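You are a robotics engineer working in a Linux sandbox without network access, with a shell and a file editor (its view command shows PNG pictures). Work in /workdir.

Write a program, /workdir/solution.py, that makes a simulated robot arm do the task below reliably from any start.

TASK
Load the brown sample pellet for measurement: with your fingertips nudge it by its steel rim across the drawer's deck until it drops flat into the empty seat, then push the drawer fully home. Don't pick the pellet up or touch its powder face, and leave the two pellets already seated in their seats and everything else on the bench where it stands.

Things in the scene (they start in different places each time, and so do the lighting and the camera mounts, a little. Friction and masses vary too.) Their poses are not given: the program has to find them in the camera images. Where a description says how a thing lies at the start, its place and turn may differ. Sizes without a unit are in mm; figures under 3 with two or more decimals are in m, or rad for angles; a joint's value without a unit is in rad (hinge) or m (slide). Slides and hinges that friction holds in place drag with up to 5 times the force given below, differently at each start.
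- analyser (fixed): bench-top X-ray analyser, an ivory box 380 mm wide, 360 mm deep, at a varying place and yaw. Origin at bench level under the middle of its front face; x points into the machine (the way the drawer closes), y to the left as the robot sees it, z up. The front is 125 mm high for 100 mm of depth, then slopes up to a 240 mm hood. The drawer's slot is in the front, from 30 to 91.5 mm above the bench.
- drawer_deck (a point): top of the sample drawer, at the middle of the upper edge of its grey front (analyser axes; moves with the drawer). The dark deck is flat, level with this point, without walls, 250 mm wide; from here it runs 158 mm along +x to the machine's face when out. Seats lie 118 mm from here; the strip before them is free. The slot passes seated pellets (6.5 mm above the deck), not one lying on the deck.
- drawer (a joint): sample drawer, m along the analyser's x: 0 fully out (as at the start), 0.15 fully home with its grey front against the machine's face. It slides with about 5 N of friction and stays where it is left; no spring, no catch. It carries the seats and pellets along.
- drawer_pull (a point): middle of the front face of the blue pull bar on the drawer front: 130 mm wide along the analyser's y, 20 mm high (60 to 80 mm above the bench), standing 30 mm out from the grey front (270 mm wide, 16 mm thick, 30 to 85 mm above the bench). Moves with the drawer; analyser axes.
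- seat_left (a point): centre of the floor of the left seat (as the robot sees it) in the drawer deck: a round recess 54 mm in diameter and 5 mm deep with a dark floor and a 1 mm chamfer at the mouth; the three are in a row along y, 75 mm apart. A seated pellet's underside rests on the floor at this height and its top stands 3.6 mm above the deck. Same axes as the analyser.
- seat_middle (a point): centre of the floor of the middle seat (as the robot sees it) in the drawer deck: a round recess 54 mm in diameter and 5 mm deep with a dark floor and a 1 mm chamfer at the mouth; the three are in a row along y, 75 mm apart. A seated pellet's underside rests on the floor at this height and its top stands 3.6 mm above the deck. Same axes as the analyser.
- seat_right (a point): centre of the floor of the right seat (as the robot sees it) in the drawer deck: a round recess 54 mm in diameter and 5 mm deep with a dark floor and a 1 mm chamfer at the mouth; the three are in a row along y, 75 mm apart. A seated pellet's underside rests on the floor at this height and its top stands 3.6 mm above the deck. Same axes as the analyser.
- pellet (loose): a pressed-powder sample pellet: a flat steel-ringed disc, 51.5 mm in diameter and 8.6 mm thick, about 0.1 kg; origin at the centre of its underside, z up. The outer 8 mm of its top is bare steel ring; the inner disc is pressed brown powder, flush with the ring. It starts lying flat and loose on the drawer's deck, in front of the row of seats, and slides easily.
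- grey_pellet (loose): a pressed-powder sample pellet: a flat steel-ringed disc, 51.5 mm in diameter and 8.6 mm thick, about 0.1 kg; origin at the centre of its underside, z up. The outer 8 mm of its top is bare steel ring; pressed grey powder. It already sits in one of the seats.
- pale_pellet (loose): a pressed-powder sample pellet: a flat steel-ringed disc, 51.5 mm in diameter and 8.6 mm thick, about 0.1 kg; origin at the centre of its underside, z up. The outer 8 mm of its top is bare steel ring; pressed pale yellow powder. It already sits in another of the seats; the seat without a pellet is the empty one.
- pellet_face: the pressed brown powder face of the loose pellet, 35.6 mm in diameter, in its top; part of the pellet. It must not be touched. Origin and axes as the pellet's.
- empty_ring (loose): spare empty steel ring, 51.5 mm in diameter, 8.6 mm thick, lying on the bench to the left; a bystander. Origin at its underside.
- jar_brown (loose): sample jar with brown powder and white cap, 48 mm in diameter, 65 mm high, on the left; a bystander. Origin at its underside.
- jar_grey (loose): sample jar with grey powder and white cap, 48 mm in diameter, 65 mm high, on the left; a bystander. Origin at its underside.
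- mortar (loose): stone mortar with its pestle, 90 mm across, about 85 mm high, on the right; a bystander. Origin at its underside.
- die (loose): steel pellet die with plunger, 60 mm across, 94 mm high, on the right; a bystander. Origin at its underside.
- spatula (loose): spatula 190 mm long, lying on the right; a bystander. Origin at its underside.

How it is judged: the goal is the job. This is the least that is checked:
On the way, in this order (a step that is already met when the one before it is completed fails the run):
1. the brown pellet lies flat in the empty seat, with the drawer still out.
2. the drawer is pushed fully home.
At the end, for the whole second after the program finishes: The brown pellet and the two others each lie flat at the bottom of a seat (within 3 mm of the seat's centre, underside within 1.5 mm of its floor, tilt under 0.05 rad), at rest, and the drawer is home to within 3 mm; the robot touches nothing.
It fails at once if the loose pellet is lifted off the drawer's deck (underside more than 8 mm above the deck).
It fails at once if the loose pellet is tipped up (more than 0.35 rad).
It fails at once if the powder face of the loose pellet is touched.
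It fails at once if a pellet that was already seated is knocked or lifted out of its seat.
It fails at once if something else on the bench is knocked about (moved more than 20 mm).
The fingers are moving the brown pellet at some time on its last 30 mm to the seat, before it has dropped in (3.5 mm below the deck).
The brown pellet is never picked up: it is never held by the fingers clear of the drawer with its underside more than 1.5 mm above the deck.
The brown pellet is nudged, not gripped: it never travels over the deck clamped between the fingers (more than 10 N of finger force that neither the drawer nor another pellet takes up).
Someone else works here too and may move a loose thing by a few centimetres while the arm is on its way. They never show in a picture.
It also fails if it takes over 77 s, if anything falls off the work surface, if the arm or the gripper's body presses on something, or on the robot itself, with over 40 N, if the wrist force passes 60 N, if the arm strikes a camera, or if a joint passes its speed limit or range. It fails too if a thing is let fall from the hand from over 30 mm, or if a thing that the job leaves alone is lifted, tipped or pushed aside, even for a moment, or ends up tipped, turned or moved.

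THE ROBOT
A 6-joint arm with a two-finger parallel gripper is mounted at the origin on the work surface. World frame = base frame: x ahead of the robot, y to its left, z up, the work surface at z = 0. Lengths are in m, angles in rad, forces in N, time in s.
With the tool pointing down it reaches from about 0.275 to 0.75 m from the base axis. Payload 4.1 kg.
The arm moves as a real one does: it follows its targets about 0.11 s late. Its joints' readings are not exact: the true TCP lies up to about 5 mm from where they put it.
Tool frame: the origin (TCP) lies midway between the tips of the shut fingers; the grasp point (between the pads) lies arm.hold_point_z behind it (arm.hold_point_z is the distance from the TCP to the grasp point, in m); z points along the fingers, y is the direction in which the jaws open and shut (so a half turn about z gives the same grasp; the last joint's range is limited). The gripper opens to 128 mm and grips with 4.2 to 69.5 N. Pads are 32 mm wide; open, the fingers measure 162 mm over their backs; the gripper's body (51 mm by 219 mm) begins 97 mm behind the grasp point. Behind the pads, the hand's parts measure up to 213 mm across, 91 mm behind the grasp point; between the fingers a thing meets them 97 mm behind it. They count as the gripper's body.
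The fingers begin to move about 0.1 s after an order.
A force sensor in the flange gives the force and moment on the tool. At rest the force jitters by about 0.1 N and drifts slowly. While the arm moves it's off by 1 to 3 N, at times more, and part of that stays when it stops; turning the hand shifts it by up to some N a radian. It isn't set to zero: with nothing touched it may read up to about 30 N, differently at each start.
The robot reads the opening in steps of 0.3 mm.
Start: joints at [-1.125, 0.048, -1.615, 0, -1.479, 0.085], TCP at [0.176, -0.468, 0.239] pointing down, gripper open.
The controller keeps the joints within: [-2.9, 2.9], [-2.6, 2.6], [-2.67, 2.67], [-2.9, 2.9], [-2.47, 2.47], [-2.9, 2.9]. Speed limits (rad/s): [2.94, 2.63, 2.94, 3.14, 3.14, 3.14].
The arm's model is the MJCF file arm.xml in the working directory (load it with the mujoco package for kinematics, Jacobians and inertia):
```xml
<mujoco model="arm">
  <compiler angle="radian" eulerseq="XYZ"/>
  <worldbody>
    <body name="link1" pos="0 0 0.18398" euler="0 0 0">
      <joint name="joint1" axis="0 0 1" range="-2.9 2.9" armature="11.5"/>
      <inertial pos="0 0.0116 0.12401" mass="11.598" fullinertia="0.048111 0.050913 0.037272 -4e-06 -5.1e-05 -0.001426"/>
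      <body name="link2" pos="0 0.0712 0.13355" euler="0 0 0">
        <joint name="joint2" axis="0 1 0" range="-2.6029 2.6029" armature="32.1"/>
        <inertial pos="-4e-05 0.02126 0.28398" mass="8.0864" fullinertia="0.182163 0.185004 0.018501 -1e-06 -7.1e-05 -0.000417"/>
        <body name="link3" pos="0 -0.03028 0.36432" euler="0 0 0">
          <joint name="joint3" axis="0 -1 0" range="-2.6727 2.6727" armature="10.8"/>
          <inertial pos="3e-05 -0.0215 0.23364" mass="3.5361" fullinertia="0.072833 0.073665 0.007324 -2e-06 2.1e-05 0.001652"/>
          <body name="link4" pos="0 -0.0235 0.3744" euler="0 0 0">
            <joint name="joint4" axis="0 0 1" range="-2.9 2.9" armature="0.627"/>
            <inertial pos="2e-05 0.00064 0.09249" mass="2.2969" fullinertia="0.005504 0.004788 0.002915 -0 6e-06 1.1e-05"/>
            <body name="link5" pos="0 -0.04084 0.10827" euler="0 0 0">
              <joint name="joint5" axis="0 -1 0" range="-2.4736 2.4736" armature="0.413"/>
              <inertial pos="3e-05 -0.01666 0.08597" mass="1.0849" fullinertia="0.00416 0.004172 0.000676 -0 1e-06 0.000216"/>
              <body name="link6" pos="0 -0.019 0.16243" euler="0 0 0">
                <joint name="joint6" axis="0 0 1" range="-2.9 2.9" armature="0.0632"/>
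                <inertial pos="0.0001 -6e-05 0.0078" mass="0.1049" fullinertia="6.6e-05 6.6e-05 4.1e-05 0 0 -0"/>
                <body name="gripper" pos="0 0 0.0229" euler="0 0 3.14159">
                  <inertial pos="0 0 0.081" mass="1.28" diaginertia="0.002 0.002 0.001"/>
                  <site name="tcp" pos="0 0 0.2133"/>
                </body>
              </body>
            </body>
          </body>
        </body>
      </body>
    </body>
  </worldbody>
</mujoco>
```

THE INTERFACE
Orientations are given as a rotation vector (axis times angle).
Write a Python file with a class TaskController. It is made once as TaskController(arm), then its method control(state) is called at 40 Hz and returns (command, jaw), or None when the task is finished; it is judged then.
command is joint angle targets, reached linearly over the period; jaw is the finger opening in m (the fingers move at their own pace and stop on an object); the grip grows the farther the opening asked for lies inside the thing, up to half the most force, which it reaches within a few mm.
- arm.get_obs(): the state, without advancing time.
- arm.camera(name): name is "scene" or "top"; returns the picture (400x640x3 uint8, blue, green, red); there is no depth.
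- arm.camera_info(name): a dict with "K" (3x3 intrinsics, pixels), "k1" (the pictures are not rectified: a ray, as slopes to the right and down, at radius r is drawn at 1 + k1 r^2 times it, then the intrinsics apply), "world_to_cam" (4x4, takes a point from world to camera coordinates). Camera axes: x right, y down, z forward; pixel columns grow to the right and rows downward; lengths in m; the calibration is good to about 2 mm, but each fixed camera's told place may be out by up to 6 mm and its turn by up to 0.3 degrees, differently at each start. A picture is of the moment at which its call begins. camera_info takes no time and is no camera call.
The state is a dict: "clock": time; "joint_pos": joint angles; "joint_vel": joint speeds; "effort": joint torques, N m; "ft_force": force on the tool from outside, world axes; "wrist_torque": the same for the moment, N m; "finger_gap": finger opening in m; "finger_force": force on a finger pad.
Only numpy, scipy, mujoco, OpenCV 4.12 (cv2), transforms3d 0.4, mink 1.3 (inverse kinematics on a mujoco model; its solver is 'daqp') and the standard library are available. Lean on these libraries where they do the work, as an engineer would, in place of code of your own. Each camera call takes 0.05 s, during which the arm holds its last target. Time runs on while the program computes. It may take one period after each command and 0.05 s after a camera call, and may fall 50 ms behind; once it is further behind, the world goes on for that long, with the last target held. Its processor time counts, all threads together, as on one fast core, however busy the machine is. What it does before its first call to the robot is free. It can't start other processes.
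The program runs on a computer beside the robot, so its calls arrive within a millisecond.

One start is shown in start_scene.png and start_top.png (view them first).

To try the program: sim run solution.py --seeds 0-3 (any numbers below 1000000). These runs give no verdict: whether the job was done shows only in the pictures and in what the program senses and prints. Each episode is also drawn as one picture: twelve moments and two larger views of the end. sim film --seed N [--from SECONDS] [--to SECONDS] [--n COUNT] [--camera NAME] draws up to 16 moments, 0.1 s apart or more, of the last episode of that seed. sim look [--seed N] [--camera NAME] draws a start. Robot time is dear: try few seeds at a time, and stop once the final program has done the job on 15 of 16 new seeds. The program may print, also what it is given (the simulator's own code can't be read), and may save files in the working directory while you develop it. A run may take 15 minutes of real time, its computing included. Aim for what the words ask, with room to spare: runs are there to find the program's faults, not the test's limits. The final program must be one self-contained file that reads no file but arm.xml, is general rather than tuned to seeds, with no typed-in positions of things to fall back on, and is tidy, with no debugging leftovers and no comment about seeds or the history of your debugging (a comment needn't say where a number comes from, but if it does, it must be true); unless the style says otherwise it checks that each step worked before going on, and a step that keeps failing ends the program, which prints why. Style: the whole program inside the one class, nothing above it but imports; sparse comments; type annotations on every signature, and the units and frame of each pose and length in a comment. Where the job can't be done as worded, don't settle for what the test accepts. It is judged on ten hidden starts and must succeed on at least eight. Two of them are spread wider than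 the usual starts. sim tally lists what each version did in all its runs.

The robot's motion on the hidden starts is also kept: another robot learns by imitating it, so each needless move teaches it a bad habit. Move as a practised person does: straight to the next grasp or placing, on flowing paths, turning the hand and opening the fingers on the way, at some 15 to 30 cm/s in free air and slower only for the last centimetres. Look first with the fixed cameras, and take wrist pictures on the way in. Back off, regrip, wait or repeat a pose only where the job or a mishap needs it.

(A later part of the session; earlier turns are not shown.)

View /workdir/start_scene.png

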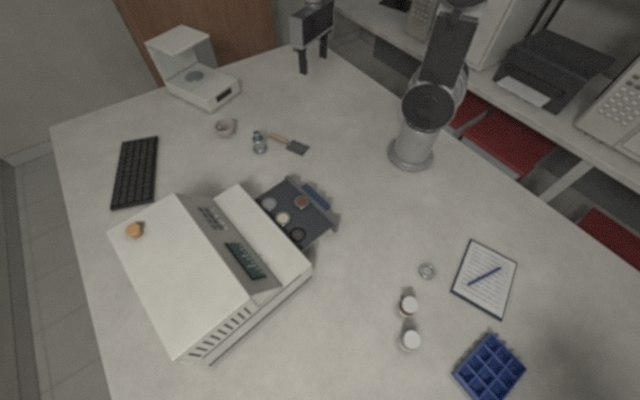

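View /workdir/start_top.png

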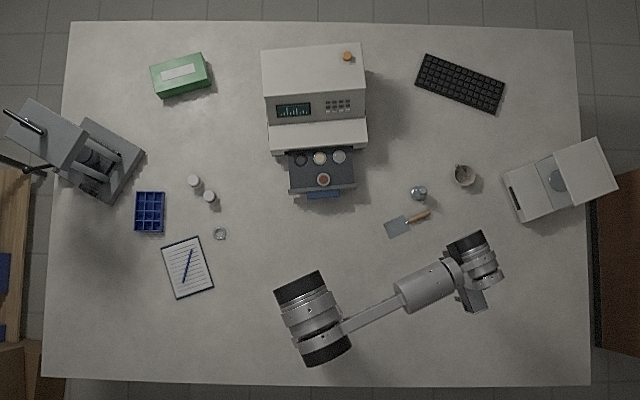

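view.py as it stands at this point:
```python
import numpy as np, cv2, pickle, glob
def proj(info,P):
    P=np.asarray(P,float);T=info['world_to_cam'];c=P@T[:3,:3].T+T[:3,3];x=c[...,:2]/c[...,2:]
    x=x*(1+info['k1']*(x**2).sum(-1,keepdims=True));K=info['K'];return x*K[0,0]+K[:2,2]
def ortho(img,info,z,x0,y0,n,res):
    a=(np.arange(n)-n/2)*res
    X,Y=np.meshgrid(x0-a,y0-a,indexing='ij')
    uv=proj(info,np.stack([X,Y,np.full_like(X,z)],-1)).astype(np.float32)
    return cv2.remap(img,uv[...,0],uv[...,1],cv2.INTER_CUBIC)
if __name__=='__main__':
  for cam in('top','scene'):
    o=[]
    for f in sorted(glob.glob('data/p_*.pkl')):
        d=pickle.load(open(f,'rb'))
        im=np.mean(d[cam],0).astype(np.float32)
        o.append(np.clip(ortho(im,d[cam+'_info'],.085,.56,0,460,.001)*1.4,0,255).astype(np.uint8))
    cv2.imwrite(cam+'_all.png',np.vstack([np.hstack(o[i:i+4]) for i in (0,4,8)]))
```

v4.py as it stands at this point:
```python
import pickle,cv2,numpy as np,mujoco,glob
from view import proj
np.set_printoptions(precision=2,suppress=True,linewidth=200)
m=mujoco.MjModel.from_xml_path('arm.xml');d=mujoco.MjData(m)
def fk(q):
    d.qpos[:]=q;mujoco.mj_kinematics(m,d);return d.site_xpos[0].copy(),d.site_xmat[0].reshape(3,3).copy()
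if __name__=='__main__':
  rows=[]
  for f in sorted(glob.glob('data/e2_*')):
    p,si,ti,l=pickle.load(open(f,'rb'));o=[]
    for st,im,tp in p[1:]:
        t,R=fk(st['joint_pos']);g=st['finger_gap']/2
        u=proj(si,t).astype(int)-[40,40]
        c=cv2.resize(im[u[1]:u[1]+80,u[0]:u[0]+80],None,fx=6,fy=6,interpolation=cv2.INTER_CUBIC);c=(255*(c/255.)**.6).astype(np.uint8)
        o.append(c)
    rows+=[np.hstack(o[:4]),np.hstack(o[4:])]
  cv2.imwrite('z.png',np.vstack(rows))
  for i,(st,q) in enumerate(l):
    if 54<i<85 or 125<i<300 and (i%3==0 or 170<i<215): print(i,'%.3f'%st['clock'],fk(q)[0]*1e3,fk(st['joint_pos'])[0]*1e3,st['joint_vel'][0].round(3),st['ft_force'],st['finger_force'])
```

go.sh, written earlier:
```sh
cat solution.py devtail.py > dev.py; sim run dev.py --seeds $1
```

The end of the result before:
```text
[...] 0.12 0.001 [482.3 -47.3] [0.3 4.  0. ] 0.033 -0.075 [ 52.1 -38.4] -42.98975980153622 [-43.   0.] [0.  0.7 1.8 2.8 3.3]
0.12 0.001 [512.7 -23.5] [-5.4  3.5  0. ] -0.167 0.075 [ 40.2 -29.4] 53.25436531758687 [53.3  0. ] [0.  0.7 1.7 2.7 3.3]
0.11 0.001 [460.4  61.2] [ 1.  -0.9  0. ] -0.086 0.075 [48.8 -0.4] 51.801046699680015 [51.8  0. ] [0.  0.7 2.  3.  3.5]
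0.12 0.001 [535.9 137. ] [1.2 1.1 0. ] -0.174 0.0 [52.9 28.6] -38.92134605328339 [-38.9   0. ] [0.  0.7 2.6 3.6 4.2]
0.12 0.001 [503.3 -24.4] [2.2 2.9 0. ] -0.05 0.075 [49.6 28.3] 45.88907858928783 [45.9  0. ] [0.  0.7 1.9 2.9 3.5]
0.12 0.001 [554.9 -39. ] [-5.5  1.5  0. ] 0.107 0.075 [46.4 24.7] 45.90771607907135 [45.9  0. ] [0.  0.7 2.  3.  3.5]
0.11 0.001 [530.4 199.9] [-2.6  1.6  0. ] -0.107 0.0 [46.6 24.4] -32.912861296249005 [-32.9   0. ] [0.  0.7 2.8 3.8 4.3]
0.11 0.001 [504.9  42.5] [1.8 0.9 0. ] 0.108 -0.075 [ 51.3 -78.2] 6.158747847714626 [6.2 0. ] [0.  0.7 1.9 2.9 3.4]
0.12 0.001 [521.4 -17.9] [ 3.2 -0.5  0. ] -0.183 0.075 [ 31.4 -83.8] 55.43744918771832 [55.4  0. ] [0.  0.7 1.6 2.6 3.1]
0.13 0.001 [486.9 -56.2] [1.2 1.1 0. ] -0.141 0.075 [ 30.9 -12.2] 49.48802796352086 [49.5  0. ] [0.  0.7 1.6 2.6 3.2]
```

```bash
cd /workdir; sh go.sh 0-3
```

```text
seed 0: ran (14.78 s, 0.08 s of it while the program computed)
  peaks (forces smoothed over 0.04 s; joint_speed as a share of its limit): {'wrist_N': 24.84, 'joint_speed': 0.35}
  printed:
    0.00  pellet top [38.5  8.2] hand 
    0.00  pellet scene [28.6  1.5] hand 
    0.00 origin [ 462.  -120.8] yaw -0.20 seat -0.075 bias [-5.4 -1.9  0. ]
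    1.56 reg True [[1.39, -1.39], 6.37, 0.02, 128.69] [-8.3 -2.6  0. ]
    1.56  pellet scene [38.3  7.5] hand [ -98.7 -169.   182.7  -54. ]
    2.33  pellet scene [38.6  8. ] hand [ -9.6  10.1 137.8 -50.8]
    3.93 touch True [-9.  -3.6 -1. ]
    6.41  pellet scene [ 91.2 -70.5] hand [ 56.1 -73.3  89.5  -3.7]
    7.98 slid; corr [0.7 5. ] ff 0.0
    9.33  pellet top [117.9 -74. ] hand [-65.4  -1.4 108.    0.1]
    13.38 home -0.15497144979430288
    Pellet seated and drawer home.
seed 1: ran (14.36 s, 0.08 s of it while the program computed)
  peaks (forces smoothed over 0.04 s; joint_speed as a share of its limit): {'wrist_N': 23.92, 'joint_speed': 0.27}
  printed:
    0.00  pellet top [ 39.4 -27.8] hand 
    0.00  pellet scene [ 46.1 -39.3] hand 
    0.00 origin [465.  -24.8] yaw 0.18 seat 0.0 bias [ 4.  -4.9  0. ]
    1.58 reg True [[0.01, 1.51], 7.46, 0.02, 137.85] [5.1 5.8 0. ]
    1.58  pellet scene [ 40. -28.] hand [-170.7 -196.5  181.9  -20.7]
    2.63  pellet scene [ 40.2 -28.2] hand [  0.2 -52.7 120.3  32.5]
    3.93 touch True [ 4.3  4.8 -1.1]
    5.71  pellet scene [86.3  3.6] hand [54.8 -1.2 89.8  2.6]
    7.28 slid; corr [0. 0.] ff 0.3
    8.58  pellet top [116.9   2. ] hand [-66.3   0.1 106.8  -0. ]
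    12.96 home 2.2734037862719987
    Pellet seated and drawer home.
seed 2: ran (15.48 s, 0.08 s of it while the program computed)
  peaks (forces smoothed over 0.04 s; joint_speed as a share of its limit): {'wrist_N': 22.83, 'joint_speed': 0.37}
  printed:
    0.00  pellet top [ 40.2 -29.4] hand 
    0.00  pellet scene [ 29.6 -24.7] hand 
    0.00 origin [512.7 -23.5] yaw -0.17 seat 0.075 bias [-5.4  3.5  0. ]
    1.63 reg True [[1.56, 1.51], 7.58, 0.02, 131.19] [ 1. 10.  0.]
    1.63  pellet scene [ 41.5 -29.6] hand [-104.6 -256.7  181.2    1. ]
    2.68  pellet scene [ 41.7 -29.7] hand [ 12.9 -66.6 120.2  53.1]
    3.96 touch True [ 0.3  9.  -1.1]
    6.81  pellet scene [87.7 76.9] hand [56.5 72.7 89.7  4.4]
    8.38 slid; corr [0. 0.] ff 0.15
    9.73  pellet top [117.3  77.2] hand [-65.7   1.5 108.2  -0. ]
    14.08 home 2.4130478676175073
    Pellet seated and drawer home.
seed 3: ran (14.21 s, 0.08 s of it while the program computed)
  peaks (forces smoothed over 0.04 s; joint_speed as a share of its limit): {'wrist_N': 24.59, 'joint_speed': 0.32}
  printed:
    0.00  pellet top [ 52.1 -38.4] hand 
    0.00  pellet scene [ 52.7 -30.5] hand 
    0.00 origin [482.3 -47.3] yaw 0.03 seat -0.075 bias [0.3 4.1 0. ]
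    1.71 reg True [[0.03, 0.01], 7.49, 0.01, 134.85] [-0.1  0.1  0. ]
    1.71  pellet scene [ 52.  -38.7] hand [-133.2 -192.3  179.6  -55.5]
    2.53  pellet scene [ 52.  -38.5] hand [ -0.7 -29.2 134.4 -44.2]
    4.08 touch True [-0.7 -0.9 -1.1]
    5.86  pellet scene [ 91.  -69.1] hand [ 55.7 -73.3  89.8  -3.8]
    7.43 slid; corr [0.9 6.4] ff 0.0
    8.78  pellet top [117.7 -75.3] hand [-65.5  -1.4 108.1   0.1]
    12.81 home -0.861325989147474
    Pellet seated and drawer home.
seed 0 drawn, picture: /workdir/pics/film_20_0.png
seed 1 drawn, picture: /workdir/pics/film_20_1.png
seed 2 drawn, picture: /workdir/pics/film_20_2.png
seed 3 drawn, picture: /workdir/pics/film_20_3.png
4 run
```

View /workdir/pics/film_20_1.png

```bash
cd /workdir; cat > lg.py <<'E'
import pickle,sys,numpy as np
np.set_printoptions(precision=1,suppress=True,linewidth=200)
d=pickle.load(open('data/r_%s.pkl'%sys.argv[1],'rb'));a,b,n=map(float,sys.argv[2:5]);f0=d['log'][0][0]['ft_force']
for st,ph,t,m in [l for l in d['log'] if a<l[0]['clock']<b][::int(n)]:
    f=st['ft_force']-f0
    print('%.2f'%st['clock'],ph,t*[1e3,1e3,1e3,57.3],m*[1e3,1e3,1e3,57.3],np.r_[f[:2]@d['axes'],f[2]],'%.2f'%st['finger_force'],'%.1f'%(st['finger_gap']*1e3))
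E
ls data; python lg.py 465_-24 3.8 8 2;python lg.py 465_-24 9 13 3
cat > v6.py <<'E'
import pickle,cv2,numpy as np,glob,sys
from view import proj
from v4 import fk
import itertools
rows=[]
for f in sys.argv[1:]:
    d=pickle.load(open(f,'rb'));o=[];si=d['cams']['scene']
    P=[p for p in d['pics'] if p[0]=='scene'][1:-1]
    for n,st,im in (P+P)[:3]:
        t,R=fk(st['joint_pos']);g=st['finger_gap']/2
        u=proj(si,t).astype(int)-[35,30]
        c=cv2.resize(im[u[1]:u[1]+60,u[0]:u[0]+70],None,fx=8,fy=8,interpolation=cv2.INTER_CUBIC);c=(255*(c/255.)**.6).astype(np.uint8)
        for s in(-1,1):
          for Q in itertools.product((-.016,.016),(s*g,s*(g+.017)),(0,)):
            cv2.circle(c,tuple(((proj(si,t+R@Q)-u+.5)*8).astype(int)),2,(0,0,255),-1)
        o.append(c)
    rows.append(np.hstack(o))
cv2.imwrite('z.png',np.vstack(rows))
E
python v6.py data/r_46[12]* data/r_465* data/r_512* data/r_482*
```

View /workdir/z.png

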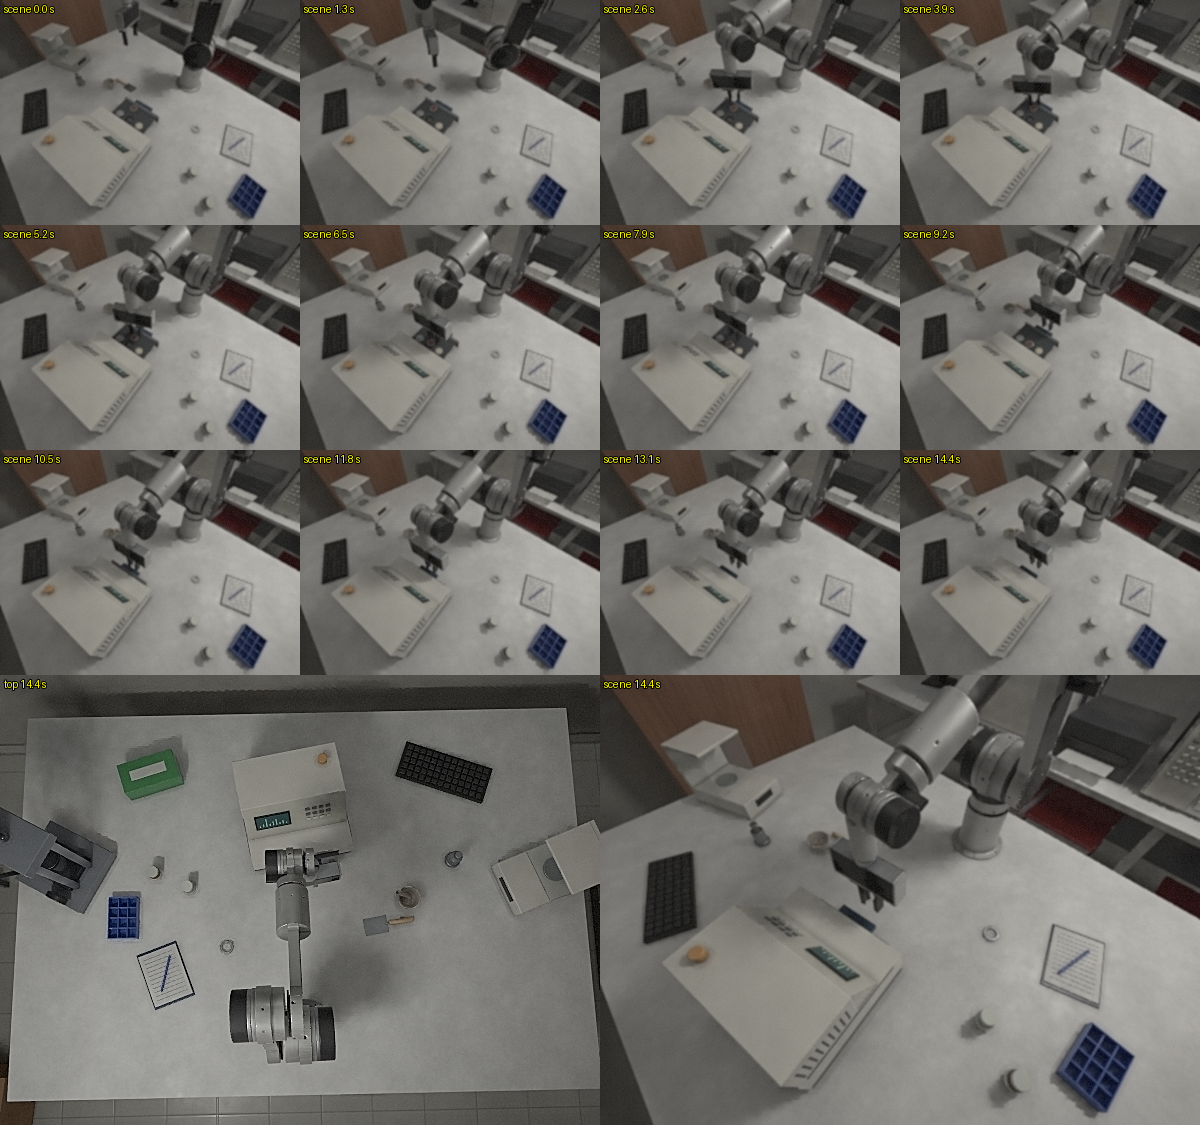

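```text
e1.pkl
e2_1799223125295.pkl
e2_1799223125389.pkl
p_1799222864775.pkl
p_1799222864919.pkl
p_1799222880143.pkl
p_1799222880146.pkl
p_1799222880158.pkl
p_1799222880180.pkl
p_1799222885126.pkl
p_1799222885166.pkl
p_1799222885294.pkl
p_1799222885473.pkl
p_1799222888940.pkl
p_1799222889009.pkl
r_462_-120.pkl
r_464_-24.pkl
r_482_-47.pkl
r_512_-23.pkl
Traceback (most recent call last):
  File "/workdir/lg.py", line 3, in <module>
    d=pickle.load(open('data/r_%s.pkl'%sys.argv[1],'rb'));a,b,n=map(float,sys.argv[2:5]);f0=d['log'][0][0]['ft_force']
                  ~~~~^^^^^^^^^^^^^^^^^^^^^^^^^^^^^^^^^^
FileNotFoundError: [Errno 2] No such file or directory: 'data/r_465_-24.pkl'
Traceback (most recent call last):
  File "/workdir/lg.py", line 3, in <module>
    d=pickle.load(open('data/r_%s.pkl'%sys.argv[1],'rb'));a,b,n=map(float,sys.argv[2:5]);f0=d['log'][0][0]['ft_force']
                  ~~~~^^^^^^^^^^^^^^^^^^^^^^^^^^^^^^^^^^
FileNotFoundError: [Errno 2] No such file or directory: 'data/r_465_-24.pkl'
Traceback (most recent call last):
  File "/workdir/v6.py", line 7, in <module>
    d=pickle.load(open(f,'rb'));o=[];si=d['cams']['scene']
                  ~~~~^^^^^^^^
FileNotFoundError: [Errno 2] No such file or directory: 'data/r_465*'
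```

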